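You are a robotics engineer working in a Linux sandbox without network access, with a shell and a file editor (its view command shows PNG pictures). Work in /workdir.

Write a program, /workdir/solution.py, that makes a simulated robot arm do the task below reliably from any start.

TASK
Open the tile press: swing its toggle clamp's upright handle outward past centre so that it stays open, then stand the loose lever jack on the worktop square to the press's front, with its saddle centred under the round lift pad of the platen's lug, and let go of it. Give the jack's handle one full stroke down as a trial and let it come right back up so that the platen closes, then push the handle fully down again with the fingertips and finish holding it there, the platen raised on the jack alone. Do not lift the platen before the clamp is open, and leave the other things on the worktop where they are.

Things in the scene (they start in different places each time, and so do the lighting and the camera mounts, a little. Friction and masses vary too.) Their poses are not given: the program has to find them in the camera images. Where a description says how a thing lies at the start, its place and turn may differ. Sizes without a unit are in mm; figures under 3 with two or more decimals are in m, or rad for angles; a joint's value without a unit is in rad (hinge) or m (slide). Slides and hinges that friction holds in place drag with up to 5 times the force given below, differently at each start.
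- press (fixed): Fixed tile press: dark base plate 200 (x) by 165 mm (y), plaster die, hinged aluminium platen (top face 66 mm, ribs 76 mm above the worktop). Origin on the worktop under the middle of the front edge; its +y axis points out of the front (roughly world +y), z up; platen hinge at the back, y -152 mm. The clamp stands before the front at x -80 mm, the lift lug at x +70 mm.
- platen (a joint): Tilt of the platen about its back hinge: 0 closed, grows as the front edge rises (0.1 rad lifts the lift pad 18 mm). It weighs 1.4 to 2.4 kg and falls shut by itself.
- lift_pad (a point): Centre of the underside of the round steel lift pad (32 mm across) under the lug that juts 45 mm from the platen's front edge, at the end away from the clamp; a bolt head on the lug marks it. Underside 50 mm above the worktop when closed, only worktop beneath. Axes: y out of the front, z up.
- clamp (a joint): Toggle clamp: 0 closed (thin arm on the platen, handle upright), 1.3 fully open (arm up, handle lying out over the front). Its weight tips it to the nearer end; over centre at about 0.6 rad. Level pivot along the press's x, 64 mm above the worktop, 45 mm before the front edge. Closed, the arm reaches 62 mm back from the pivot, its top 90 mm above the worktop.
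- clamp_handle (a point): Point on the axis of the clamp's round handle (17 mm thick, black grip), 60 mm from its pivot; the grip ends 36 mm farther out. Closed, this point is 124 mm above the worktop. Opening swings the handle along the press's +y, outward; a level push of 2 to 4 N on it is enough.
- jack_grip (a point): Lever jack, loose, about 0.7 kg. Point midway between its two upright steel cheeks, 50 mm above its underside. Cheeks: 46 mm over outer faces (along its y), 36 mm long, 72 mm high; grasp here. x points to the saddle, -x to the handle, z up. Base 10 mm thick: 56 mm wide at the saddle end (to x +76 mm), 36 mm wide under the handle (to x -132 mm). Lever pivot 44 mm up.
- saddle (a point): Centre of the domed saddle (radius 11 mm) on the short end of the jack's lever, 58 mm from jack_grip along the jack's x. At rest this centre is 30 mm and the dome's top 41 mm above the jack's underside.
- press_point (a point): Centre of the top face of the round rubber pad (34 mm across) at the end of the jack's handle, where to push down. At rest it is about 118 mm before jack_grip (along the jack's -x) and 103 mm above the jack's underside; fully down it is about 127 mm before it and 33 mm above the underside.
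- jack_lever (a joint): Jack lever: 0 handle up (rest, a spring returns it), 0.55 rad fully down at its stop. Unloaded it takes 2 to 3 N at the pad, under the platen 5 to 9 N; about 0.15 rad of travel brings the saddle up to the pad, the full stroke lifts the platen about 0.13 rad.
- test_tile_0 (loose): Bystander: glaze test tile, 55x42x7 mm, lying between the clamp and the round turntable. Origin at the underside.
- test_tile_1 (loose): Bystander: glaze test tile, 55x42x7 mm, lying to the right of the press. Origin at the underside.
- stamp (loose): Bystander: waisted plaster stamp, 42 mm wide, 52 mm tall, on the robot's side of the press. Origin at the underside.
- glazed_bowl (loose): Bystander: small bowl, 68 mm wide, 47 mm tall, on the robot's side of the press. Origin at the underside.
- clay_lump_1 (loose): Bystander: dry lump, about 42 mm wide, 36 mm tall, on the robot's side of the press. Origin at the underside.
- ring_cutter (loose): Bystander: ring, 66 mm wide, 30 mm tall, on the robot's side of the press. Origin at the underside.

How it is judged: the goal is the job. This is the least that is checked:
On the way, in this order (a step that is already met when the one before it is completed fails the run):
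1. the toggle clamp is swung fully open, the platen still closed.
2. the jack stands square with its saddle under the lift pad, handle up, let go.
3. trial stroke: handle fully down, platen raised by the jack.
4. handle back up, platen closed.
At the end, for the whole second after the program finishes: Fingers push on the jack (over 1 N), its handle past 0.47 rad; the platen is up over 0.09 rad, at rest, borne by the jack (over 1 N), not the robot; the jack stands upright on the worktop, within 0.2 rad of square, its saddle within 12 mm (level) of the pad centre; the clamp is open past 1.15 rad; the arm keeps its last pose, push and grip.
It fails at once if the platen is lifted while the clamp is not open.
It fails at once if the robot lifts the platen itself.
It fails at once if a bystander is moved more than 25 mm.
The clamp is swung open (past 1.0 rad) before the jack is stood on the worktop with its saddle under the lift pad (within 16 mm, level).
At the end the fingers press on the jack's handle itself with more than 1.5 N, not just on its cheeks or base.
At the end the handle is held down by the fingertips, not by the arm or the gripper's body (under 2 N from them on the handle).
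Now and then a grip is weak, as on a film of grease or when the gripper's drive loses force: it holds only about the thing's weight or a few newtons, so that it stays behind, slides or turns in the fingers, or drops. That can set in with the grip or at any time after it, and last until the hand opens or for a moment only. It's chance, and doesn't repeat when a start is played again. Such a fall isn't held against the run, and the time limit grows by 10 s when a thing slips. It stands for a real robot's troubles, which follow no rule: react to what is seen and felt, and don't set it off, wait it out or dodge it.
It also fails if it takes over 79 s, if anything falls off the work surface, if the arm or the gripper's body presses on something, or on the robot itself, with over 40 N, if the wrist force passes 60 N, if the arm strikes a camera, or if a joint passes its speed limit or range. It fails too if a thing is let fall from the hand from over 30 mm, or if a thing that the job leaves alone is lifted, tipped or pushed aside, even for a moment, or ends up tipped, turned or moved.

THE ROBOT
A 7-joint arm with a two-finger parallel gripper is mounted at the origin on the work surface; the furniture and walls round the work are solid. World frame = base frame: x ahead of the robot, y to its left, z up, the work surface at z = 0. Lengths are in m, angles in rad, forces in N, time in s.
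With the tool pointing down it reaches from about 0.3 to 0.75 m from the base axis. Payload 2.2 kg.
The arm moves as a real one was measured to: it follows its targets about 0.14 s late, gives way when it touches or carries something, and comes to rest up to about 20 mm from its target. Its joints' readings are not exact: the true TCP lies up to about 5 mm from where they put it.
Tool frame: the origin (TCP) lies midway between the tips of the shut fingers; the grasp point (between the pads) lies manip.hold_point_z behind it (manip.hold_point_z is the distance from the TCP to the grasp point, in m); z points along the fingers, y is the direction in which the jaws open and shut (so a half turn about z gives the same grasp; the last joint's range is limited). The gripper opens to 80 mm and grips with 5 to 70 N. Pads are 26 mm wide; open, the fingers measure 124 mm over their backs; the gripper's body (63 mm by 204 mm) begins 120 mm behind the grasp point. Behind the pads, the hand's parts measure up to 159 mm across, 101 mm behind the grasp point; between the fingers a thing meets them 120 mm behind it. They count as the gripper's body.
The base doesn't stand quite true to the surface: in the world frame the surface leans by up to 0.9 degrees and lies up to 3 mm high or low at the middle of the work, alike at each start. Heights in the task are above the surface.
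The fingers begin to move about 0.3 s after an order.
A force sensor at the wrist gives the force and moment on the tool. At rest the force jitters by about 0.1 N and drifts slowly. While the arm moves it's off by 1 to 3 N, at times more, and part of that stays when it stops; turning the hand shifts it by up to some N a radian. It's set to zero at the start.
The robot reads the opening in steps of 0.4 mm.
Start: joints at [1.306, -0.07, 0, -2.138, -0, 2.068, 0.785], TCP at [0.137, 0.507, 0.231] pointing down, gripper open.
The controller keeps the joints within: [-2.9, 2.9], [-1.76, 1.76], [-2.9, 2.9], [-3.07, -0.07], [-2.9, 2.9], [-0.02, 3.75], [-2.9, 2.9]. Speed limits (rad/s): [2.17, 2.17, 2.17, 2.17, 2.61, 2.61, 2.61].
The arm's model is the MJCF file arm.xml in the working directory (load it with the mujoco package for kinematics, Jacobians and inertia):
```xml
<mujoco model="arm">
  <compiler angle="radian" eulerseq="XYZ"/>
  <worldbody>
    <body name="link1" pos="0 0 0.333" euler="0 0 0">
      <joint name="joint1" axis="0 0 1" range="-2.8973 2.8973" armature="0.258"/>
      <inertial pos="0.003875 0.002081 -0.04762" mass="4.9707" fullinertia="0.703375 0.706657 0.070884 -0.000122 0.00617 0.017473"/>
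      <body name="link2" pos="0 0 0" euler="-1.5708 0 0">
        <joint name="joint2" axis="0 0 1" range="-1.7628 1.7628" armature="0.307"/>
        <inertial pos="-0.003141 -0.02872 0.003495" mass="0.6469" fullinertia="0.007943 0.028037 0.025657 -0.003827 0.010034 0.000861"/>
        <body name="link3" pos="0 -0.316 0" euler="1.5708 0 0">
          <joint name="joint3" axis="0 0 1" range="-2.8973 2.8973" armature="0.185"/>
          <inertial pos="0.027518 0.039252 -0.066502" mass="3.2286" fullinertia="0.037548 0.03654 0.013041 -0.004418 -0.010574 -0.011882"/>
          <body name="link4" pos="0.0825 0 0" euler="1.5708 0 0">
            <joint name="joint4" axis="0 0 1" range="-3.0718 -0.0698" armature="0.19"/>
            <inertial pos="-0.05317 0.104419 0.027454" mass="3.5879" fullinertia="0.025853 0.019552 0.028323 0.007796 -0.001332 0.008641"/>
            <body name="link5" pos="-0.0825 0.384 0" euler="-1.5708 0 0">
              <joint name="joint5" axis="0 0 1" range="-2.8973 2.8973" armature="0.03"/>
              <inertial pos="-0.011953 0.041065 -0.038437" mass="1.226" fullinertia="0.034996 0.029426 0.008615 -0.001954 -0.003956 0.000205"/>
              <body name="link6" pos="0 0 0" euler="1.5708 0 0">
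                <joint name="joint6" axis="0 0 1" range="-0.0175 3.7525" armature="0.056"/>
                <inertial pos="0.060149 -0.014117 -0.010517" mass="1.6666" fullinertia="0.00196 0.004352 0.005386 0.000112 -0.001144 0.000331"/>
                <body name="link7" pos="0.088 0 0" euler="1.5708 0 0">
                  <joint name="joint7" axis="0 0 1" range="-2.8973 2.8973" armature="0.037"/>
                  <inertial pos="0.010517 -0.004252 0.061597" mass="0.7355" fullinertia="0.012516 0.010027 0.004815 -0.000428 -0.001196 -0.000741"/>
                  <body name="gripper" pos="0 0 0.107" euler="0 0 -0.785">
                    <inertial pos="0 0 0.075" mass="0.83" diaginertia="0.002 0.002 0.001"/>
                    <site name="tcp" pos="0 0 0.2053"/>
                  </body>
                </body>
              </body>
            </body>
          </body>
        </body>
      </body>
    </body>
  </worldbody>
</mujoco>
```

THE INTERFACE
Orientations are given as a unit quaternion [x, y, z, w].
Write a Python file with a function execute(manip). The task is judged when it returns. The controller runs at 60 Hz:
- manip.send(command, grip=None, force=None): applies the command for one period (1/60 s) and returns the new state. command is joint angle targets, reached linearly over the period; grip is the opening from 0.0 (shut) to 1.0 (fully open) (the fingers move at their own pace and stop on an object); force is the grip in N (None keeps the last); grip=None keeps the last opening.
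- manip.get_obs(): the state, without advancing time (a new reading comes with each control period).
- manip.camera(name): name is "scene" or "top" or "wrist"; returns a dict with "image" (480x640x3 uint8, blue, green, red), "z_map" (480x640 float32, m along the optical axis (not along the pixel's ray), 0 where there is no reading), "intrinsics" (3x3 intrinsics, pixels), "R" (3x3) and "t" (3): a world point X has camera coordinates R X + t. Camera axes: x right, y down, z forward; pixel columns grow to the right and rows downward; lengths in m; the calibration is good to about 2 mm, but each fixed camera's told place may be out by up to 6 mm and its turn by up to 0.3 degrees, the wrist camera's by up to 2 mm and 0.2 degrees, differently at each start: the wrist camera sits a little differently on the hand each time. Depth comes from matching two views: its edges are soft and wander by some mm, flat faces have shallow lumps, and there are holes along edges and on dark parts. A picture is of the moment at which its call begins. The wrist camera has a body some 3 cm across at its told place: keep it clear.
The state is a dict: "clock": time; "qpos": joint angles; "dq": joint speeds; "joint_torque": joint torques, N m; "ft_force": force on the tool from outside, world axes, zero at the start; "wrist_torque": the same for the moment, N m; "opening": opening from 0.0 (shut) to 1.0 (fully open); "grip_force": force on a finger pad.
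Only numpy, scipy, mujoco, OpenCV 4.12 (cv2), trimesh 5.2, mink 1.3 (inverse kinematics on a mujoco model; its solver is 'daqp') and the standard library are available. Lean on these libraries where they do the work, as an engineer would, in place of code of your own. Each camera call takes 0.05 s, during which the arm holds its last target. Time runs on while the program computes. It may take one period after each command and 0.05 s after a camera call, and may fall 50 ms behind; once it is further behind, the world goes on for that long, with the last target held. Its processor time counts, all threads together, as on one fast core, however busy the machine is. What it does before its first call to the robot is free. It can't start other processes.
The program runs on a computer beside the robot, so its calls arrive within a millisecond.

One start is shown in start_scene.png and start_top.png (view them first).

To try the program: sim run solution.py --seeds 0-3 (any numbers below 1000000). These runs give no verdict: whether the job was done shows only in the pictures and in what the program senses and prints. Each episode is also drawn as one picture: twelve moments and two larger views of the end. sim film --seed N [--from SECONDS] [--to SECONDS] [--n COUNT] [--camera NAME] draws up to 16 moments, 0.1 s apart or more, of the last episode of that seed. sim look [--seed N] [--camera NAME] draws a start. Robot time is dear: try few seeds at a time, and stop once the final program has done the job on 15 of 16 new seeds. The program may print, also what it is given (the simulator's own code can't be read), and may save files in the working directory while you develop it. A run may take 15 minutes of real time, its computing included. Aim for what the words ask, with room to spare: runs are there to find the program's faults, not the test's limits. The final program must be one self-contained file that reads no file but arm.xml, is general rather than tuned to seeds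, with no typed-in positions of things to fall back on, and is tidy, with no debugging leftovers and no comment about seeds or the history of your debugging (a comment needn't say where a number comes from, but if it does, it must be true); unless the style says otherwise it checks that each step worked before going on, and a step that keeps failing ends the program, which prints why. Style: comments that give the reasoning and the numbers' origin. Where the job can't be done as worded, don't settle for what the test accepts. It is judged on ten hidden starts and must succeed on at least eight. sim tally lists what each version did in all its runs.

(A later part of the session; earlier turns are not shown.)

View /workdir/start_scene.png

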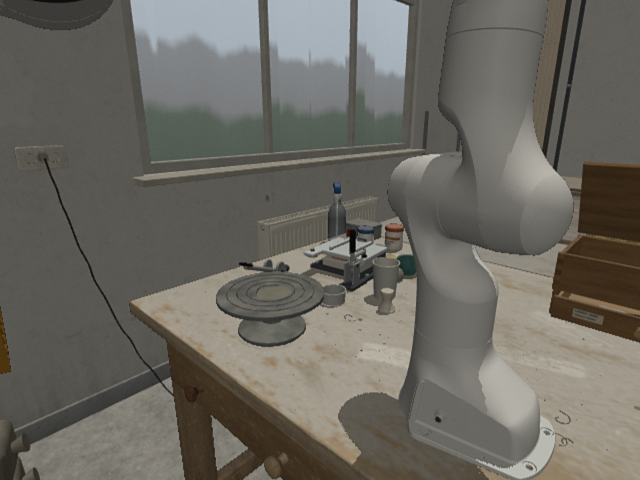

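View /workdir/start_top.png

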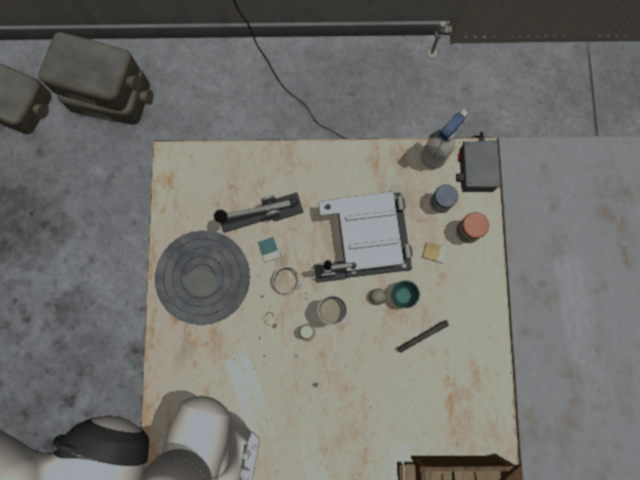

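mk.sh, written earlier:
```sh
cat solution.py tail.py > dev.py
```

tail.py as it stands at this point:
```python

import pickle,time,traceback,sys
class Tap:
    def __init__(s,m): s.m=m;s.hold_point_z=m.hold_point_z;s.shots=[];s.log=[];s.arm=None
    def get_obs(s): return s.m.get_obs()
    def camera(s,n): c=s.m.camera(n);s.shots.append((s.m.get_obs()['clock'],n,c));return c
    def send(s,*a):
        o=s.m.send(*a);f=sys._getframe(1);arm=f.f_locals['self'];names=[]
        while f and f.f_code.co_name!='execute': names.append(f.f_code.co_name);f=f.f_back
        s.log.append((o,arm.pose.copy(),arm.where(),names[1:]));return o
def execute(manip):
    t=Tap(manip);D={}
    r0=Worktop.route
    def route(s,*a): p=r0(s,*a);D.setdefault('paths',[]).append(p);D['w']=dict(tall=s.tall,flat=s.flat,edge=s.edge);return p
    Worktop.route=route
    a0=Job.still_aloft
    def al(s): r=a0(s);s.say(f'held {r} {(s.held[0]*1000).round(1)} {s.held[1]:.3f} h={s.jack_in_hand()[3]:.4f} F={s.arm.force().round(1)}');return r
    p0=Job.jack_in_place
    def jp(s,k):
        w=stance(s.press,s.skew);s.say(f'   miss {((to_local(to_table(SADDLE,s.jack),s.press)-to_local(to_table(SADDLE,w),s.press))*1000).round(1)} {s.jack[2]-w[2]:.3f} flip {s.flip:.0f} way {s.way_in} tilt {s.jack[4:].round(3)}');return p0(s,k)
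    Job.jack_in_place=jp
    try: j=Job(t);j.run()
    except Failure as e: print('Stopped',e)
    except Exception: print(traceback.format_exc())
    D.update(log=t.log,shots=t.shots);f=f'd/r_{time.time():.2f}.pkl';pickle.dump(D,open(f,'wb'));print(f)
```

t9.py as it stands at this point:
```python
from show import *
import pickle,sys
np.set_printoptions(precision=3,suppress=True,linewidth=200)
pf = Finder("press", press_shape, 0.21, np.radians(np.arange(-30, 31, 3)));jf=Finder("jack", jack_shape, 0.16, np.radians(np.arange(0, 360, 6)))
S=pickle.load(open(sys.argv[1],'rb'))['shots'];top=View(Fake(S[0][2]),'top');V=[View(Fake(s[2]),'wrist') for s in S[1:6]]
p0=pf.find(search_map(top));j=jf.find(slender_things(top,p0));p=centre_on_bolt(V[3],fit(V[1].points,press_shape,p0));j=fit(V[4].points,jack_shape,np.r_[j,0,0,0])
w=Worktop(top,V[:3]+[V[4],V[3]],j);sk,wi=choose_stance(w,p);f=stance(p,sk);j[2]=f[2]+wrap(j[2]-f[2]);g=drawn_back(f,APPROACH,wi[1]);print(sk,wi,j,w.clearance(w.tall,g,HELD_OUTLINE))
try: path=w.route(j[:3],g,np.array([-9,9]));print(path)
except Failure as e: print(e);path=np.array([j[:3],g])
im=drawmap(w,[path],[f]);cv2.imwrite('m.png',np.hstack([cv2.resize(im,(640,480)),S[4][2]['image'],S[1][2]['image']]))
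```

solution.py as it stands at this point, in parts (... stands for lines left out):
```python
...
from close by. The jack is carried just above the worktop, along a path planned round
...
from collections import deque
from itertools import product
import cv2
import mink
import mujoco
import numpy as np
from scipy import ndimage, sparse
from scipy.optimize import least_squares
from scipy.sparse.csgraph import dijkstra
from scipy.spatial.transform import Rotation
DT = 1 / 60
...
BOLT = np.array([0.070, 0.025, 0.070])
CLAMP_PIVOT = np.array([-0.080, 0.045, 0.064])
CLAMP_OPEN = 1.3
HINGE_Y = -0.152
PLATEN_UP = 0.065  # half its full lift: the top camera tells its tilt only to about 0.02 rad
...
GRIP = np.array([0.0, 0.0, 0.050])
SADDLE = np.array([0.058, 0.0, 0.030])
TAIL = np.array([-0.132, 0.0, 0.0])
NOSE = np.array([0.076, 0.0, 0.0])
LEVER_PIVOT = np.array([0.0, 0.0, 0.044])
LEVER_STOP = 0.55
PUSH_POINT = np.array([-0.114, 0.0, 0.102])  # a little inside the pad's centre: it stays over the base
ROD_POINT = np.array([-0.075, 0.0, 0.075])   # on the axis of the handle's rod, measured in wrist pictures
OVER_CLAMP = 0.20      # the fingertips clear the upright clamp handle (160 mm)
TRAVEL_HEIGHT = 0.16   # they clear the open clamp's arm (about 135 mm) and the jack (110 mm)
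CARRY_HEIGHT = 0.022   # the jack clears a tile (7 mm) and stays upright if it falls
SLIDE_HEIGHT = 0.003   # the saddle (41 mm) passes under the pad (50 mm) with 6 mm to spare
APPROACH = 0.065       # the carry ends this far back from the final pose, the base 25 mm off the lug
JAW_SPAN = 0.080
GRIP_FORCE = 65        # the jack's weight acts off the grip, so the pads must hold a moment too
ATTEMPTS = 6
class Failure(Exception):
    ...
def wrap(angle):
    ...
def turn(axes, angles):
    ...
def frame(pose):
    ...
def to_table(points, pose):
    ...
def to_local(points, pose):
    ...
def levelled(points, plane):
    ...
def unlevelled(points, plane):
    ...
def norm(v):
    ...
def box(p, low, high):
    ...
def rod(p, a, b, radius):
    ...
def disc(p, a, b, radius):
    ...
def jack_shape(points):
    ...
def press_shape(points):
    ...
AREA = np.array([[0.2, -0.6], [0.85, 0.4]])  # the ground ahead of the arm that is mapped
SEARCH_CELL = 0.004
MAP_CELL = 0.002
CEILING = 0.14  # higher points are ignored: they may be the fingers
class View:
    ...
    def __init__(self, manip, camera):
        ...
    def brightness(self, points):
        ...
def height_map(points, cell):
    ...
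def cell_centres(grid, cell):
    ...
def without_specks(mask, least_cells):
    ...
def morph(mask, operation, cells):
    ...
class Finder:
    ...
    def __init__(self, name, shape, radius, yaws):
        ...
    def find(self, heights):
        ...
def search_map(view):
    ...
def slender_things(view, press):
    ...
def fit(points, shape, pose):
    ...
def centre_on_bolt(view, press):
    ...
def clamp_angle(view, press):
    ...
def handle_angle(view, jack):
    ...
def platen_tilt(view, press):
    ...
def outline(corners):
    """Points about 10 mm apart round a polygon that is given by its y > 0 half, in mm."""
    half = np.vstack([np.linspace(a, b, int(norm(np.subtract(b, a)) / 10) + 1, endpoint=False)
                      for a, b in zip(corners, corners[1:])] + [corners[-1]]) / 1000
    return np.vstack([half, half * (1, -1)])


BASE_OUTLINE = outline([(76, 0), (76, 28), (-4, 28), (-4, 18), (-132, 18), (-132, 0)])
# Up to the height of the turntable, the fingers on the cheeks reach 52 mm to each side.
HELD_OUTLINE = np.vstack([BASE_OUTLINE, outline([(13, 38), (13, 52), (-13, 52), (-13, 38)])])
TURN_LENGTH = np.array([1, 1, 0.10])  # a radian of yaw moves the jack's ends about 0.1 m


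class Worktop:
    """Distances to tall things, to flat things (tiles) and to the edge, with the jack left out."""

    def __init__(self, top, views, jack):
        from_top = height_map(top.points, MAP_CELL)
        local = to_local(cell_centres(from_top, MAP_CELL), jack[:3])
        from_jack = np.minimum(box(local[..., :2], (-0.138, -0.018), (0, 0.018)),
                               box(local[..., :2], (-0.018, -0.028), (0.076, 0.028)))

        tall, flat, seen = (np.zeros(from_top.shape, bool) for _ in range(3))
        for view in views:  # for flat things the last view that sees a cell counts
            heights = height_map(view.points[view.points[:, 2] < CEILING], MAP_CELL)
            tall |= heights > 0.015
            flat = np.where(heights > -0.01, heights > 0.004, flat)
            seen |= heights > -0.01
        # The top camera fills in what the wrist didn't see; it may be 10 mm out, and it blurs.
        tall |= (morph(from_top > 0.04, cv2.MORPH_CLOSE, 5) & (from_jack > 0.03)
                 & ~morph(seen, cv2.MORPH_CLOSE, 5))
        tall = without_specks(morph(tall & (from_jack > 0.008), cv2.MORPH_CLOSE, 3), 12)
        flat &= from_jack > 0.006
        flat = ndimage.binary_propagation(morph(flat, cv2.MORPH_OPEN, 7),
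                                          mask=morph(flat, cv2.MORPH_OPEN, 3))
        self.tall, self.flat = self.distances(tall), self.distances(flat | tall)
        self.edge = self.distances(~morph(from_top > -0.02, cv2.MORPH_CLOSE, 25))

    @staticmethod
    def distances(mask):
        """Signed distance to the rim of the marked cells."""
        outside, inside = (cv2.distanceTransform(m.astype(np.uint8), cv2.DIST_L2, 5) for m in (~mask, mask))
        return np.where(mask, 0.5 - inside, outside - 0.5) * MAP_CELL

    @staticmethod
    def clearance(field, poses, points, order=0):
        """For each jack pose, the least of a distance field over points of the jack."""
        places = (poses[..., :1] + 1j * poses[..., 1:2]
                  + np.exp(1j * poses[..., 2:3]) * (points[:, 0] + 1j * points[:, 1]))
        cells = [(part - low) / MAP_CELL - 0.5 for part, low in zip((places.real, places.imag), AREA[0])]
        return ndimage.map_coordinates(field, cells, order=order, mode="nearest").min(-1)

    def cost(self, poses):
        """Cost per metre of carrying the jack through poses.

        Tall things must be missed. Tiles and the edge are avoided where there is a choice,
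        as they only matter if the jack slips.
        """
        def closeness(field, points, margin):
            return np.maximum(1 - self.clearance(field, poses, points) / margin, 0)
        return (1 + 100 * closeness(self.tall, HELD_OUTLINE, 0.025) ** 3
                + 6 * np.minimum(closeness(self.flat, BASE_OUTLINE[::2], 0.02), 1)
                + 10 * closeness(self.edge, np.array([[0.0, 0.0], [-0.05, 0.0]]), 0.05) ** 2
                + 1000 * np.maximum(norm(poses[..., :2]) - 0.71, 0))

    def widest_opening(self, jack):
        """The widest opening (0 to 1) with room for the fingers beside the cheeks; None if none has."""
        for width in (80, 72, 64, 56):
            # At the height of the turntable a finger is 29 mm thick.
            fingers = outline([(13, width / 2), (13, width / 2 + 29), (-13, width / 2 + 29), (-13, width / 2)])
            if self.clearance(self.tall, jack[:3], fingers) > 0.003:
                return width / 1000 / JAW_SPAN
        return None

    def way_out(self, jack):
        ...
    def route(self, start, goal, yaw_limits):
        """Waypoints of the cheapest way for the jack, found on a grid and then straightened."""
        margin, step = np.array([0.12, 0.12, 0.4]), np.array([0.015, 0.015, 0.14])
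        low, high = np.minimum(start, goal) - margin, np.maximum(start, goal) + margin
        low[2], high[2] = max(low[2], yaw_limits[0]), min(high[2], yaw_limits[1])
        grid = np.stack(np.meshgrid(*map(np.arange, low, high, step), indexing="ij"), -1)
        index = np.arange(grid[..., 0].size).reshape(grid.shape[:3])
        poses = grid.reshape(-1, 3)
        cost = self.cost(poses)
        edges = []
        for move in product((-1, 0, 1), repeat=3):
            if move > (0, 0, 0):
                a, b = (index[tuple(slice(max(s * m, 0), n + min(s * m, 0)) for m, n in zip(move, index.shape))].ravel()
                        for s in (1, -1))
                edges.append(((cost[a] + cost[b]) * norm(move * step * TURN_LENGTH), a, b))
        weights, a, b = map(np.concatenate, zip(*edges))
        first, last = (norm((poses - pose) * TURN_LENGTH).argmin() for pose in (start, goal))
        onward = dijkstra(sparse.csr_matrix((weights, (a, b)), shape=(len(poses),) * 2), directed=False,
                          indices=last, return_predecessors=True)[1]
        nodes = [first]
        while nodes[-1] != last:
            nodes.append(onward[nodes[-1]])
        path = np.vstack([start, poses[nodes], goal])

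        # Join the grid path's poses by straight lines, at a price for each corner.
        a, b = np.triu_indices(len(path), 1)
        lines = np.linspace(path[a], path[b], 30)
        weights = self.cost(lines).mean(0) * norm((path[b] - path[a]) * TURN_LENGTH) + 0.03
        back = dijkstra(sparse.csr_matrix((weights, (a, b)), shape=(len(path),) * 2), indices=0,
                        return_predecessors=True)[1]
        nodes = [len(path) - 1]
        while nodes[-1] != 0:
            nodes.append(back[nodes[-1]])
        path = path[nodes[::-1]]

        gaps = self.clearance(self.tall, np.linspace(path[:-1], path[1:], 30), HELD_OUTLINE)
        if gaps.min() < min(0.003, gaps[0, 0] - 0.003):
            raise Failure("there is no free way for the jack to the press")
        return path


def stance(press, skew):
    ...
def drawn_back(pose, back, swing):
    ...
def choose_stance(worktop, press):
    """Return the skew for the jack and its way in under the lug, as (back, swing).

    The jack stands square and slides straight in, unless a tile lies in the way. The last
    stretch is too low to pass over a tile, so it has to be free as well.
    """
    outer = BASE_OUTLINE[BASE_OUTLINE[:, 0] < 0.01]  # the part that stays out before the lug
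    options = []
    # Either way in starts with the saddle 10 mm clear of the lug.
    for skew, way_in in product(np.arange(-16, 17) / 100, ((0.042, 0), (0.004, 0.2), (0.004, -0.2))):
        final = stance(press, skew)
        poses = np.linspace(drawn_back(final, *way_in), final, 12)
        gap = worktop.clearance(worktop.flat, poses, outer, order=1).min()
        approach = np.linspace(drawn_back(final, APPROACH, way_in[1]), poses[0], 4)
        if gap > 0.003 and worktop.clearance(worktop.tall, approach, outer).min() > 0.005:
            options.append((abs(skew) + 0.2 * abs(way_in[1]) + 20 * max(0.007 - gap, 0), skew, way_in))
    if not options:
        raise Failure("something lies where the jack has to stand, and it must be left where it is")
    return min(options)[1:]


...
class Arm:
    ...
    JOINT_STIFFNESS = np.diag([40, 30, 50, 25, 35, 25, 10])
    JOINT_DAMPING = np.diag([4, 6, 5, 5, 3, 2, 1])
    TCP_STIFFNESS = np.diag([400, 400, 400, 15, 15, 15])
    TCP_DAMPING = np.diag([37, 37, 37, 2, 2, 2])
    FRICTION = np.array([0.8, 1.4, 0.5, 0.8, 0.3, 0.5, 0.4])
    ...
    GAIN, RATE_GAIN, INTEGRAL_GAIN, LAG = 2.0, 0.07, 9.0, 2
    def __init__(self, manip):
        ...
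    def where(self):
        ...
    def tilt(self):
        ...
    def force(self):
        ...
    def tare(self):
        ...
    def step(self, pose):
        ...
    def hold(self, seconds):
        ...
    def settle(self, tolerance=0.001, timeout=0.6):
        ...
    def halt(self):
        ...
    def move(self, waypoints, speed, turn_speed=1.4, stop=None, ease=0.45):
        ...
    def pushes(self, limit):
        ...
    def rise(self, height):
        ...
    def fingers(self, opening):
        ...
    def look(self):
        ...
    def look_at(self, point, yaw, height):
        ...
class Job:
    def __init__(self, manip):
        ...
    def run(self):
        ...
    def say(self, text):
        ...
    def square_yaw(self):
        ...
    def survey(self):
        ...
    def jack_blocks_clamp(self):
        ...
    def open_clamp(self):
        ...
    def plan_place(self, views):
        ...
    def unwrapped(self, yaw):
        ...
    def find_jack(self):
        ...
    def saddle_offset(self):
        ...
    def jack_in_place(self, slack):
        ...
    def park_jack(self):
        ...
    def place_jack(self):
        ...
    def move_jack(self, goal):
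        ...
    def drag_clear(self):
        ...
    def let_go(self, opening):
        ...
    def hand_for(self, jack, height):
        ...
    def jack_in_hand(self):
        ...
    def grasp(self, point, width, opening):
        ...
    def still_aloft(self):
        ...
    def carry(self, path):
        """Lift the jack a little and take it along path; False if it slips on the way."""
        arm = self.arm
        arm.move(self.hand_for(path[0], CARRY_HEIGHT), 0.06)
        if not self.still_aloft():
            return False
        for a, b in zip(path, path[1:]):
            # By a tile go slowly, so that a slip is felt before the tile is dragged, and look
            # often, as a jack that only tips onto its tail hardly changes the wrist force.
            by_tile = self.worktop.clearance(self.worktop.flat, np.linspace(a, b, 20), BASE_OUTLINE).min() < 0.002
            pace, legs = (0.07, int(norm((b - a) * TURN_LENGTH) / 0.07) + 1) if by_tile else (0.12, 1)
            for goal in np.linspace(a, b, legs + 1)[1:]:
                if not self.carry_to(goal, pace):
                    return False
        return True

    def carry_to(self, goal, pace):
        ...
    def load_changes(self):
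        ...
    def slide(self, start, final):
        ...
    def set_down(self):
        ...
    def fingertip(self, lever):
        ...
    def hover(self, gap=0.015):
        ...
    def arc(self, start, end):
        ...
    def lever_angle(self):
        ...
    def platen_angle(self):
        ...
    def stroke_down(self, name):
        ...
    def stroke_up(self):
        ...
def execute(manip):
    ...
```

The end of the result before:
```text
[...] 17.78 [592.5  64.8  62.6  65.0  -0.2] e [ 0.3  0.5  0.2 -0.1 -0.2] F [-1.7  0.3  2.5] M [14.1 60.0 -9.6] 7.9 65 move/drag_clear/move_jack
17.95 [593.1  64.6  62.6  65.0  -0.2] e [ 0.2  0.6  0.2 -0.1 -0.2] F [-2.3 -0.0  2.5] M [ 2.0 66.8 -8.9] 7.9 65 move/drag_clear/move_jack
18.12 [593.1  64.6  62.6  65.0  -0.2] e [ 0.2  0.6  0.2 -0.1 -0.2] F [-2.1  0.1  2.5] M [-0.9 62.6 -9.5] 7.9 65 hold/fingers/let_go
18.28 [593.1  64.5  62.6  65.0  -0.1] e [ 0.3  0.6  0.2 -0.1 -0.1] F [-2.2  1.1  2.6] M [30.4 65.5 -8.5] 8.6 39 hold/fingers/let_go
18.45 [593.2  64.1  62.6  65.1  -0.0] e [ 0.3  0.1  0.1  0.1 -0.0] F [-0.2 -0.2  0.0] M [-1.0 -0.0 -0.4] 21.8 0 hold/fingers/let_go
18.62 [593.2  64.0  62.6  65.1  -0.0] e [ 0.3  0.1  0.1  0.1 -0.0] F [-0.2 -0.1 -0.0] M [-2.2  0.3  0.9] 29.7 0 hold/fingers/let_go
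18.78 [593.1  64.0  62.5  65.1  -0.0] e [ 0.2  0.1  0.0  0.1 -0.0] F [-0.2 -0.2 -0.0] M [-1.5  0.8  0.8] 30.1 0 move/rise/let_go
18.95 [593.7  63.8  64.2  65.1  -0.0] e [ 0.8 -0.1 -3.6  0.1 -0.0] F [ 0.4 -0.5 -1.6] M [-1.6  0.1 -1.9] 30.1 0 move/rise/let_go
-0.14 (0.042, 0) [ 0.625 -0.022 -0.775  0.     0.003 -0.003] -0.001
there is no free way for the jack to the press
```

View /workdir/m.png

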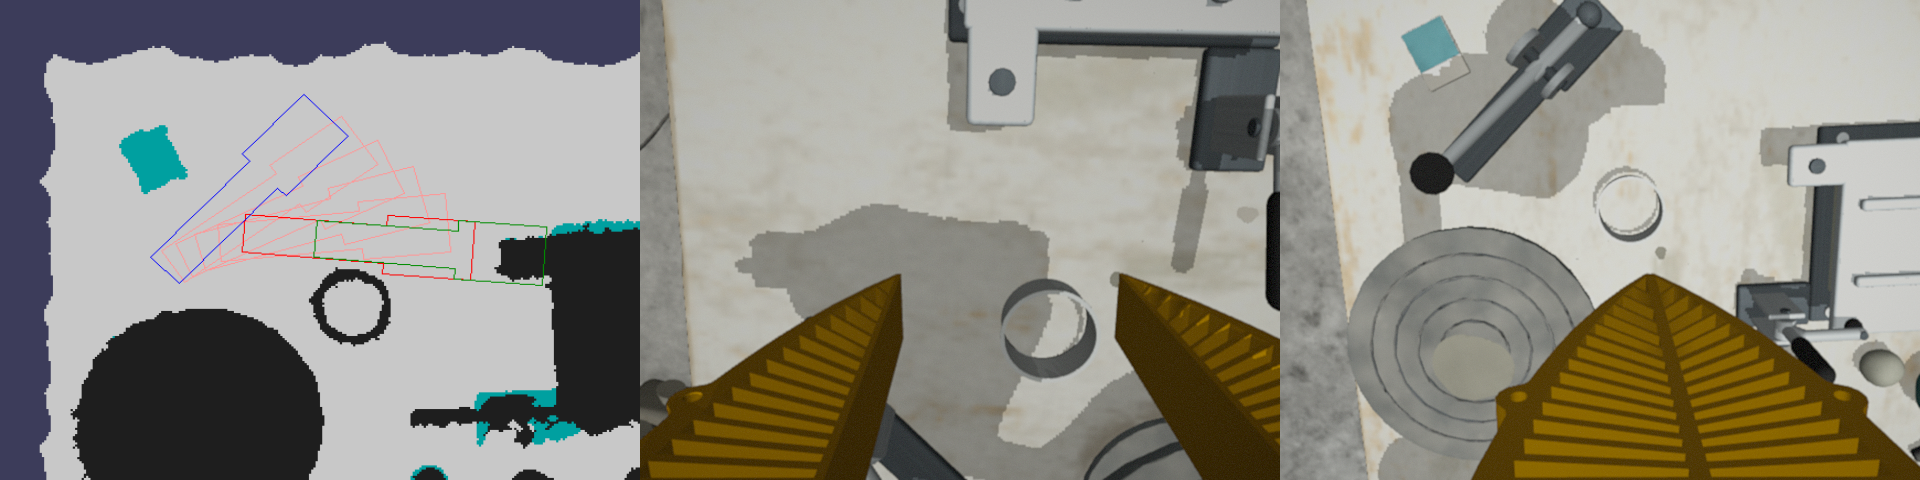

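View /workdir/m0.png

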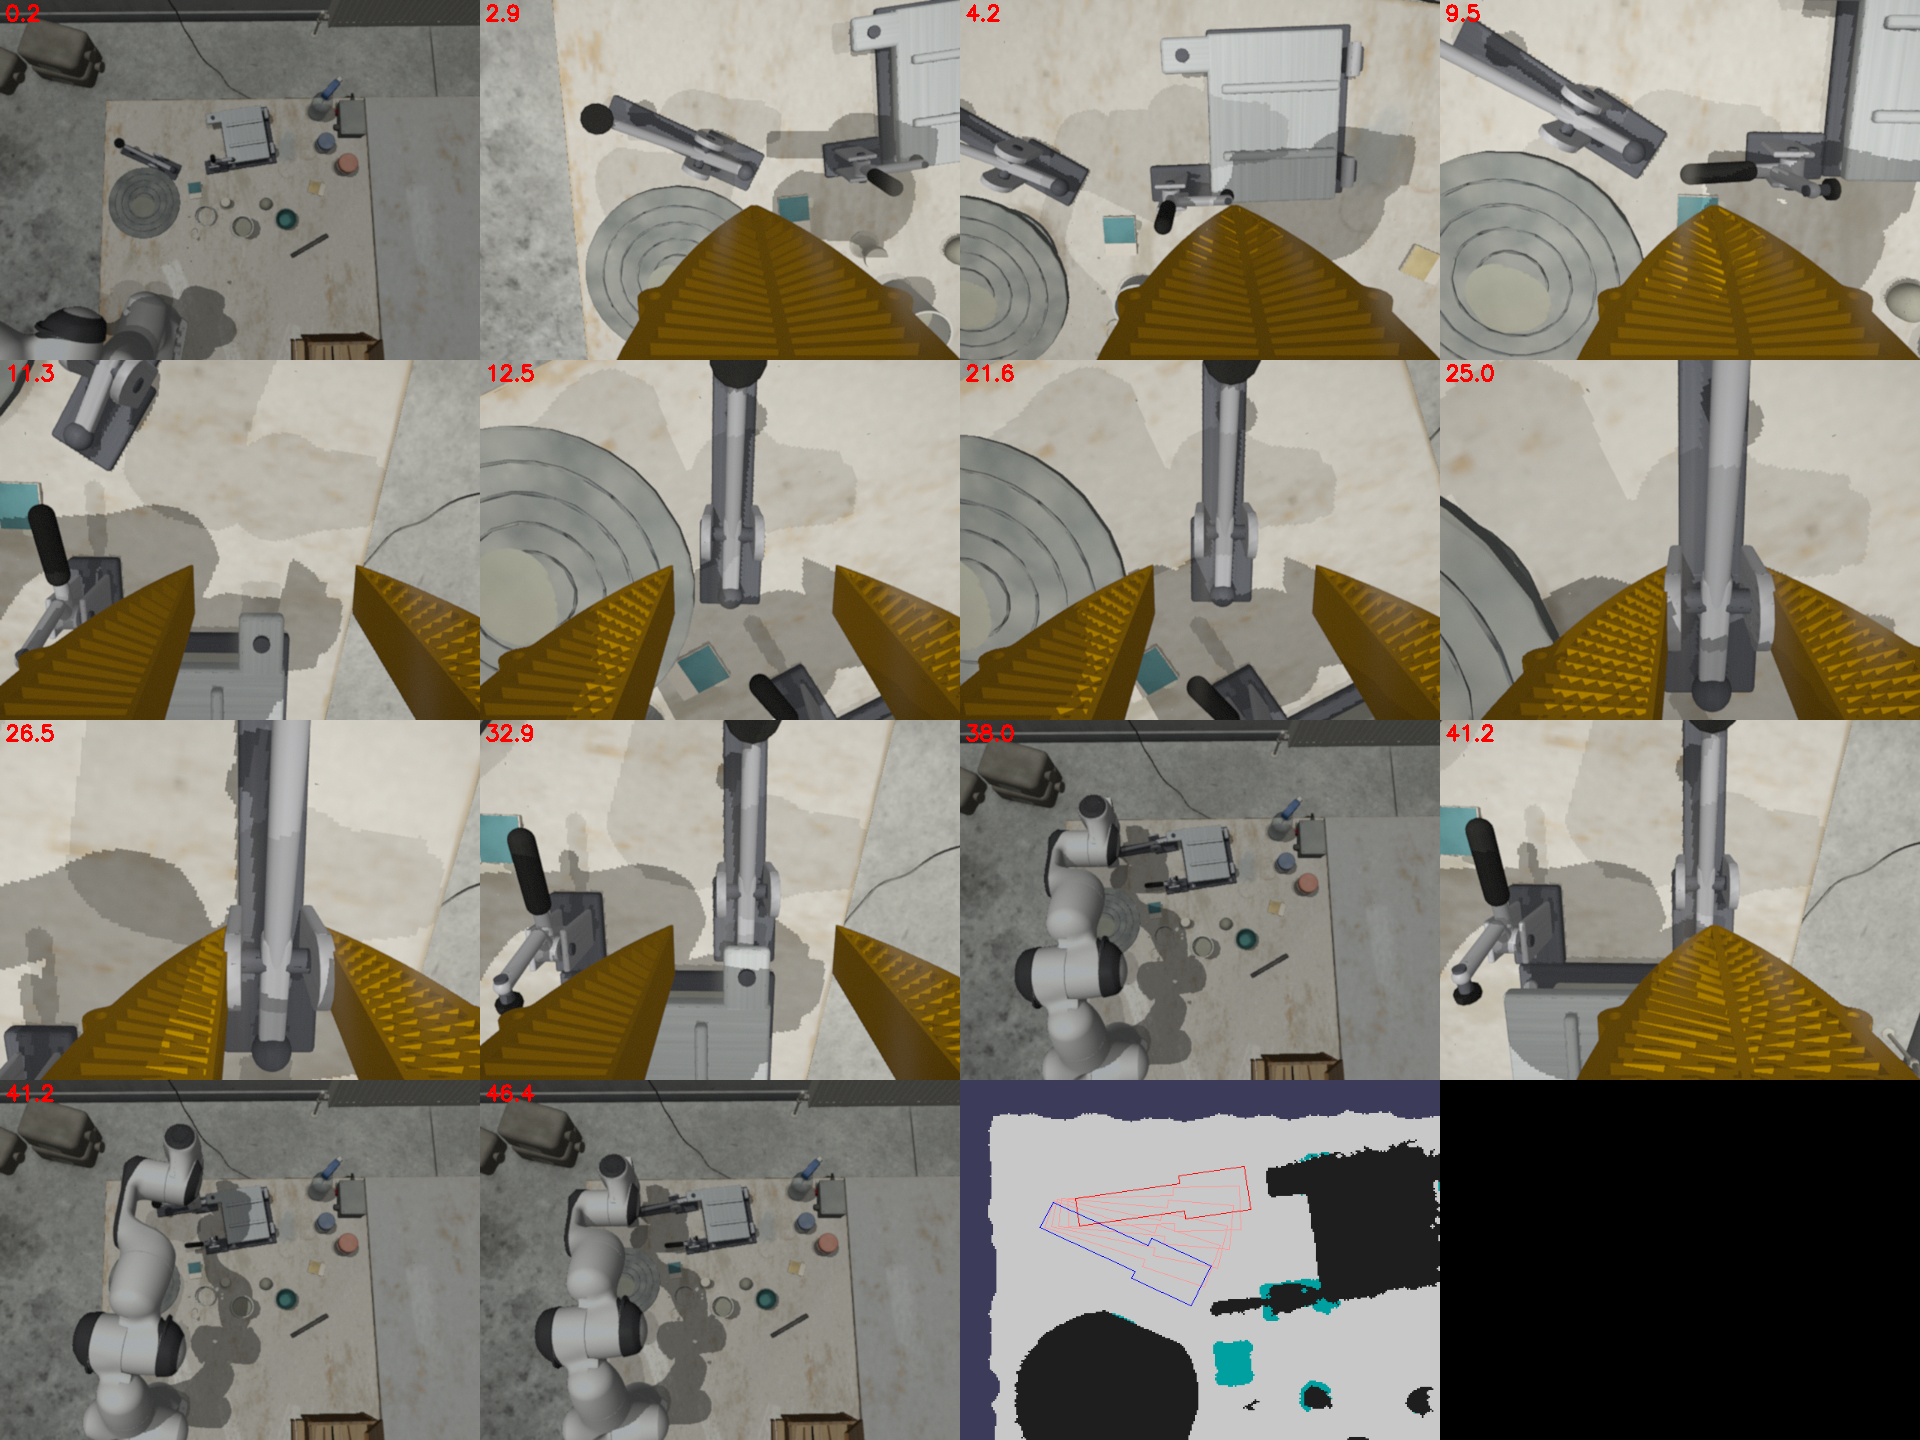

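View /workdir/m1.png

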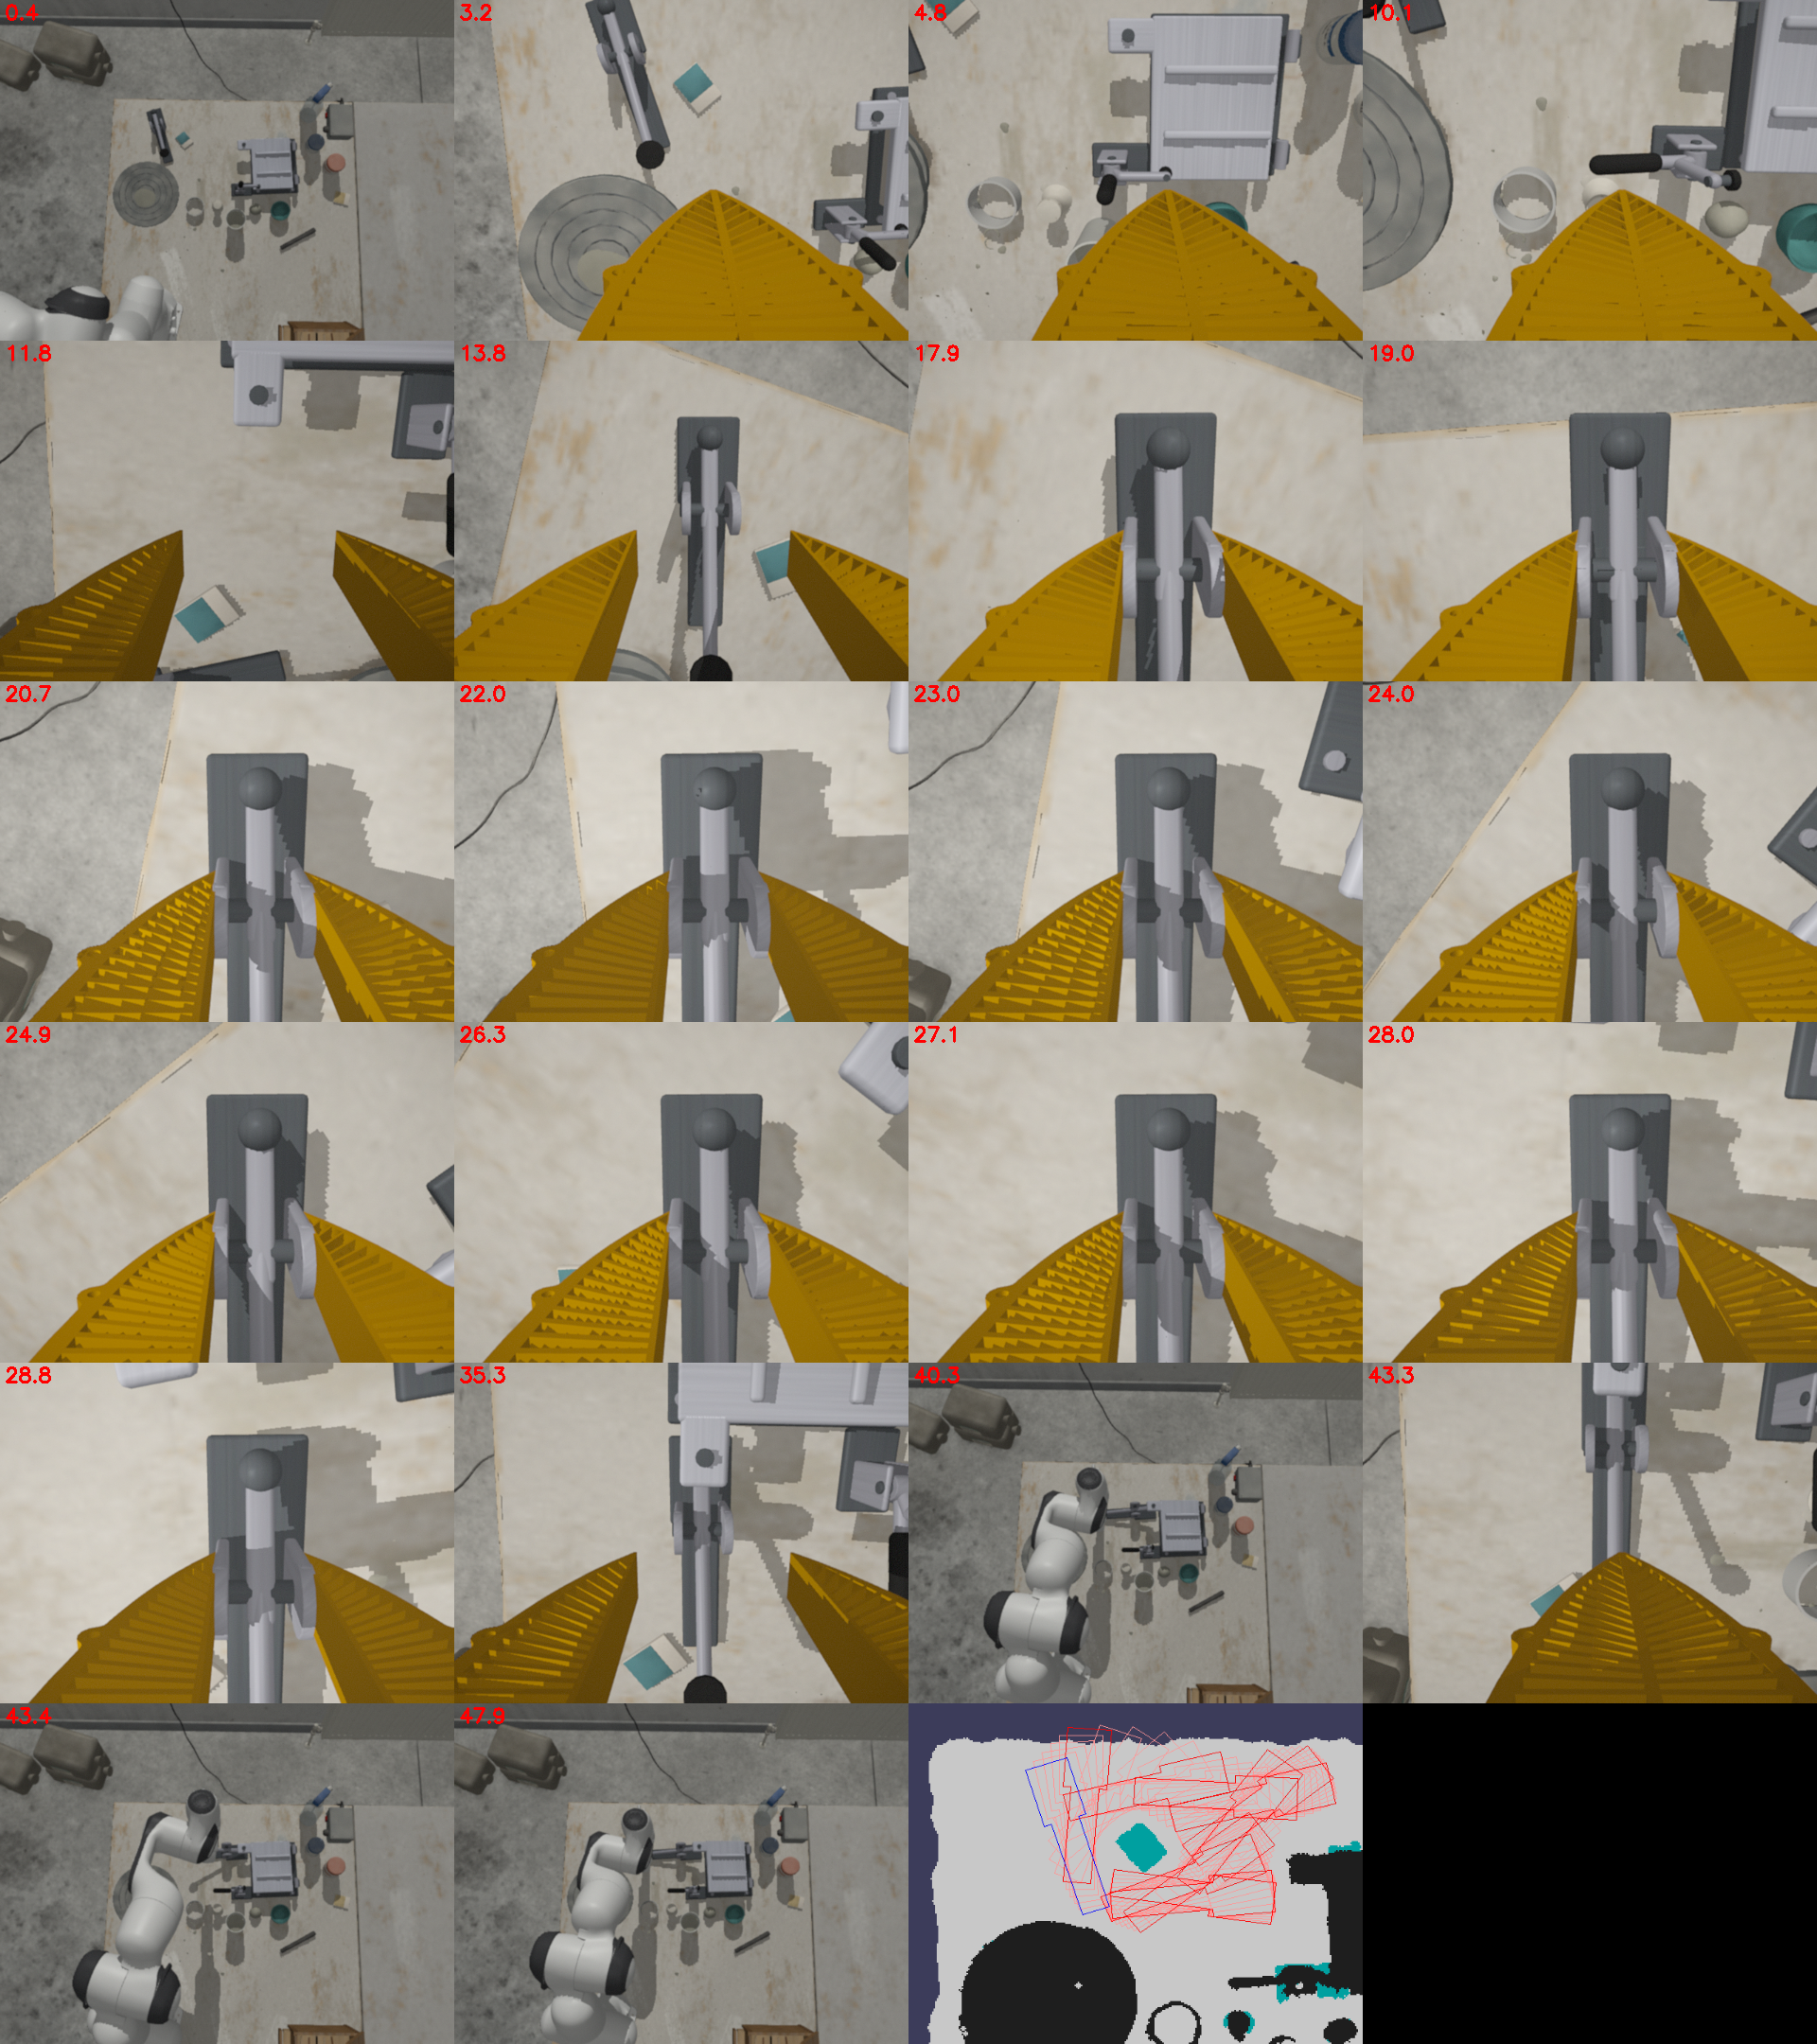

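```bash
cd /workdir; python - <<'E'
exec(open('ed.py').read())
rep('''HELD_OUTLINE = np.vstack([BASE_OUTLINE, outline([(13, 38), (13, 52), (-13, 52), (-13, 38)])])
''','''FINGER_OUTLINE = outline([(13, 23), (13, 52), (-13, 52), (-13, 23)])
''')
between("class Worktop:","    @staticmethod\n    def distances",'''class Worktop:
    """Maps of the distance to things (the jack left out) and to the worktop's edge.

    anything: all that lies there; tall: what the carried jack would hit; high: what the
    fingers that carry it would hit.
    """

    def __init__(self, top, views, jack):
        from_top = height_map(top.points, MAP_CELL)
        p = to_local(cell_centres(from_top, MAP_CELL), jack[:3])[..., :2]
        from_jack = np.minimum(box(p, (-0.138, -0.018), (0, 0.018)), box(p, (-0.018, -0.028), (0.076, 0.028)))

        highest = latest = np.full(from_top.shape, -np.inf)
        for view in views:
            heights = height_map(view.points[view.points[:, 2] < CEILING], MAP_CELL)
            highest = np.maximum(highest, heights)
            latest = np.where(heights > -0.01, heights, latest)
        # The top camera fills in what the wrist didn't see; it may be 10 mm out, and it blurs.
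        unseen = ~morph(highest > -0.01, cv2.MORPH_CLOSE, 5)
        filled = morph(from_top > 0.04, cv2.MORPH_CLOSE, 5) & unseen & (from_jack > 0.03)
        tall, high = (without_specks(morph(((highest > level) | filled) & (from_jack > 0.008), cv2.MORPH_CLOSE, 3), 12)
                      for level in (0.015, 0.04))
        # A tile's rim is at half its height. Strips too narrow to be part of one are noise.
        flat = (latest > 0.004) & (from_jack > 0.006)
        flat = ndimage.binary_propagation(morph(flat, cv2.MORPH_OPEN, 7), mask=morph(flat, cv2.MORPH_OPEN, 3))
        self.anything, self.tall, self.high = map(self.distances, (flat | tall, tall, high))
        self.edge = self.distances(~morph(from_top > -0.02, cv2.MORPH_CLOSE, 25))

''')
between("    def cost(self, poses):","    def widest_opening",'''    def carry_gap(self, poses, base=BASE_OUTLINE):
        return np.minimum(self.clearance(self.tall, poses, base), self.clearance(self.high, poses, FINGER_OUTLINE))

    def cost(self, poses):
        """Cost per metre of carrying the jack through poses.

        Tall things must be missed and the arm must reach. Tiles and the edge are avoided
        where there is a choice, as they only matter if the jack slips.
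        """
        def closeness(gap, margin):
            return np.maximum(1 - gap / margin, 0)
        weight_line = np.array([[0.0, 0.0], [-0.05, 0.0]])  # the centre of mass lies between these
        return (1 + 100 * closeness(self.carry_gap(poses), 0.025) ** 3
                + 6 * np.minimum(closeness(self.clearance(self.anything, poses, BASE_OUTLINE[::2]), 0.02), 1)
                + 10 * closeness(self.clearance(self.edge, poses, weight_line), 0.05) ** 2
                + 1000 * np.maximum(norm(poses[..., :2]) - 0.71, 0))

''')
rep("self.clearance(self.tall, np.linspace(path[:-1], path[1:], 30), HELD_OUTLINE)","self.carry_gap(np.linspace(path[:-1], path[1:], 30))")
rep("worktop.clearance(worktop.tall, approach, outer).min() > 0.005:","worktop.carry_gap(np.vstack([approach, poses]), outer).min() > 0.005:")
s=s.replace("self.flat","self.anything").replace("worktop.flat","worktop.anything")
rep('''            by_tile = self.worktop.clearance(self.worktop.anything, np.linspace(a, b, 20), BASE_OUTLINE).min() < 0.002
            pace, legs = (0.07, int(norm((b - a) * TURN_LENGTH) / 0.07) + 1) if by_tile else (0.12, 1)
''','''            gap = self.worktop.clearance(self.worktop.anything, np.linspace(a, b, 20), BASE_OUTLINE).min()
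            pace, legs = (0.07, int(norm((b - a) * TURN_LENGTH) / 0.07) + 1) if gap < 0.002 else (0.12, 1)
''')
rep("# By a tile go slowly","# Over a tile go slowly")
save()
t=open('tail.py').read().replace("dict(tall=s.tall,flat=s.flat,edge=s.edge)","dict(tall=s.tall,flat=s.anything,edge=s.edge)");open('tail.py','w').write(t)
E
sed -i 's/w=Worktop(top,V\[:3\]+\[V\[4\],V\[3\]\],j);/&w.flat=w.anything;/; s/w.clearance(w.tall,g,HELD_OUTLINE)/w.carry_gap(g)/' t9.py; python t9.py d/r_1799218280.99.pkl
cat > inj.py <<'E'

_send=Tap.send
def send(s,cmd,grip,force):
    f=sys._getframe(1);arm=f.f_locals['self'];names=[]
    while f and f.f_code.co_name!='execute': names.append(f.f_code.co_name);f=f.f_back
    st=s.__dict__.setdefault('st',dict(k=0,n=0,on=0))
    k=st['k'];ph=[('carry_to' in names,50),(names[1:3]==['move','move_jack'],5),('slide' in names,50),(False,0)][k]
    if grip>.5 and st['on']: st.update(k=k+1,n=0,on=0)
    elif ph[0] and not st['on']:
        st['n']+=1
        if st['n']>ph[1]: st['on']=1;print('   inject',k,s.m.get_obs()['clock'])
    if st['on']:
        st['on']+=1
        if k==0: force=5
        elif k==1: grip=.6 if st['on']<12 else grip
        else: grip=.62
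    o=s.m.send(cmd,grip,force);s.log.append((o,arm.pose.copy(),arm.where(),names[1:]));return o
Tap.send=send
E
sh mk.sh; cat dev.py inj.py > devinj.py; sim run devinj.py --seeds 13,160
```

```text
-0.14 (0.042, 0) [ 0.625 -0.022 -0.775  0.     0.003 -0.003] 0.0053938
[[ 0.625 -0.022 -0.775]
 [ 0.571 -0.133 -1.632]
 [ 0.556 -0.133 -1.652]]
seed 13: ran (61.03 s, 2.03 s of it while the program computed)
  peaks (forces smoothed over 0.04 s; joint_speed as a share of its limit): {'wrist_N': 8.21, 'joint_speed': 0.61}
  printed:
      9.0 s  clamp at 1.30 rad
     13.1 s  no room for the fingers beside the cheeks: the jack is dragged clear
       inject 0 26.2583
     27.0 s  the jack has slipped
       inject 1 36.5583
       inject 2 42.95
     47.6 s  jack let go: saddle 19.0 mm from the pad's centre, +0.012 rad from square
     47.6 s     miss [ 3.2 18.7  0.1] 0.012 flip 3 way (0.042, 0) tilt [0.    0.001]
     50.7 s  the fingers closed to 7 mm instead of 46
     53.6 s  jack let go: saddle 24.8 mm from the pad's centre, +0.044 rad from square
     53.6 s     miss [ 6.1 24.   0.1] 0.044 flip 3 way (0.042, 0) tilt [ 0.001 -0.004]
     56.6 s  the fingers closed to 7 mm instead of 46
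     59.5 s  jack let go: saddle 29.3 mm from the pad's centre, +0.071 rad from square
     59.5 s     miss [ 8.4 28.1  0.1] 0.071 flip 3 way (0.042, 0) tilt [ 0.001 -0.002]
    Stopped the jack doesn't come to stand under the lift pad
    d/r_1799218502.13.pkl
seed 160: ran (68.5 s, 2.42 s of it while the program computed)
  peaks (forces smoothed over 0.04 s; joint_speed as a share of its limit): {'wrist_N': 8.55, 'joint_speed': 0.59}
  printed:
      9.3 s  clamp at 1.30 rad
     12.2 s  something lies at the jack's place: it will stand -0.15 rad from square
       inject 0 16.9417
     17.6 s  the jack has slipped
     21.8 s  no room for the fingers beside the cheeks: the jack is dragged clear
       inject 1 35.0333
     38.5 s  no room for the fingers beside the cheeks: the jack is dragged clear
       inject 2 53.875
     58.4 s  jack let go: saddle 14.2 mm from the pad's centre, -0.152 rad from square
     58.4 s     miss [ 3.2 10.2  0.3] -0.002 flip 0 way (0.042, 0) tilt [ 0.001 -0.007]
    Stopped the jack doesn't come to stand under the lift pad
    d/r_1799218506.01.pkl
seed 13 drawn, picture: /workdir/pics/film_52_13.png
seed 160 drawn, picture: /workdir/pics/film_52_160.png
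2 run
```

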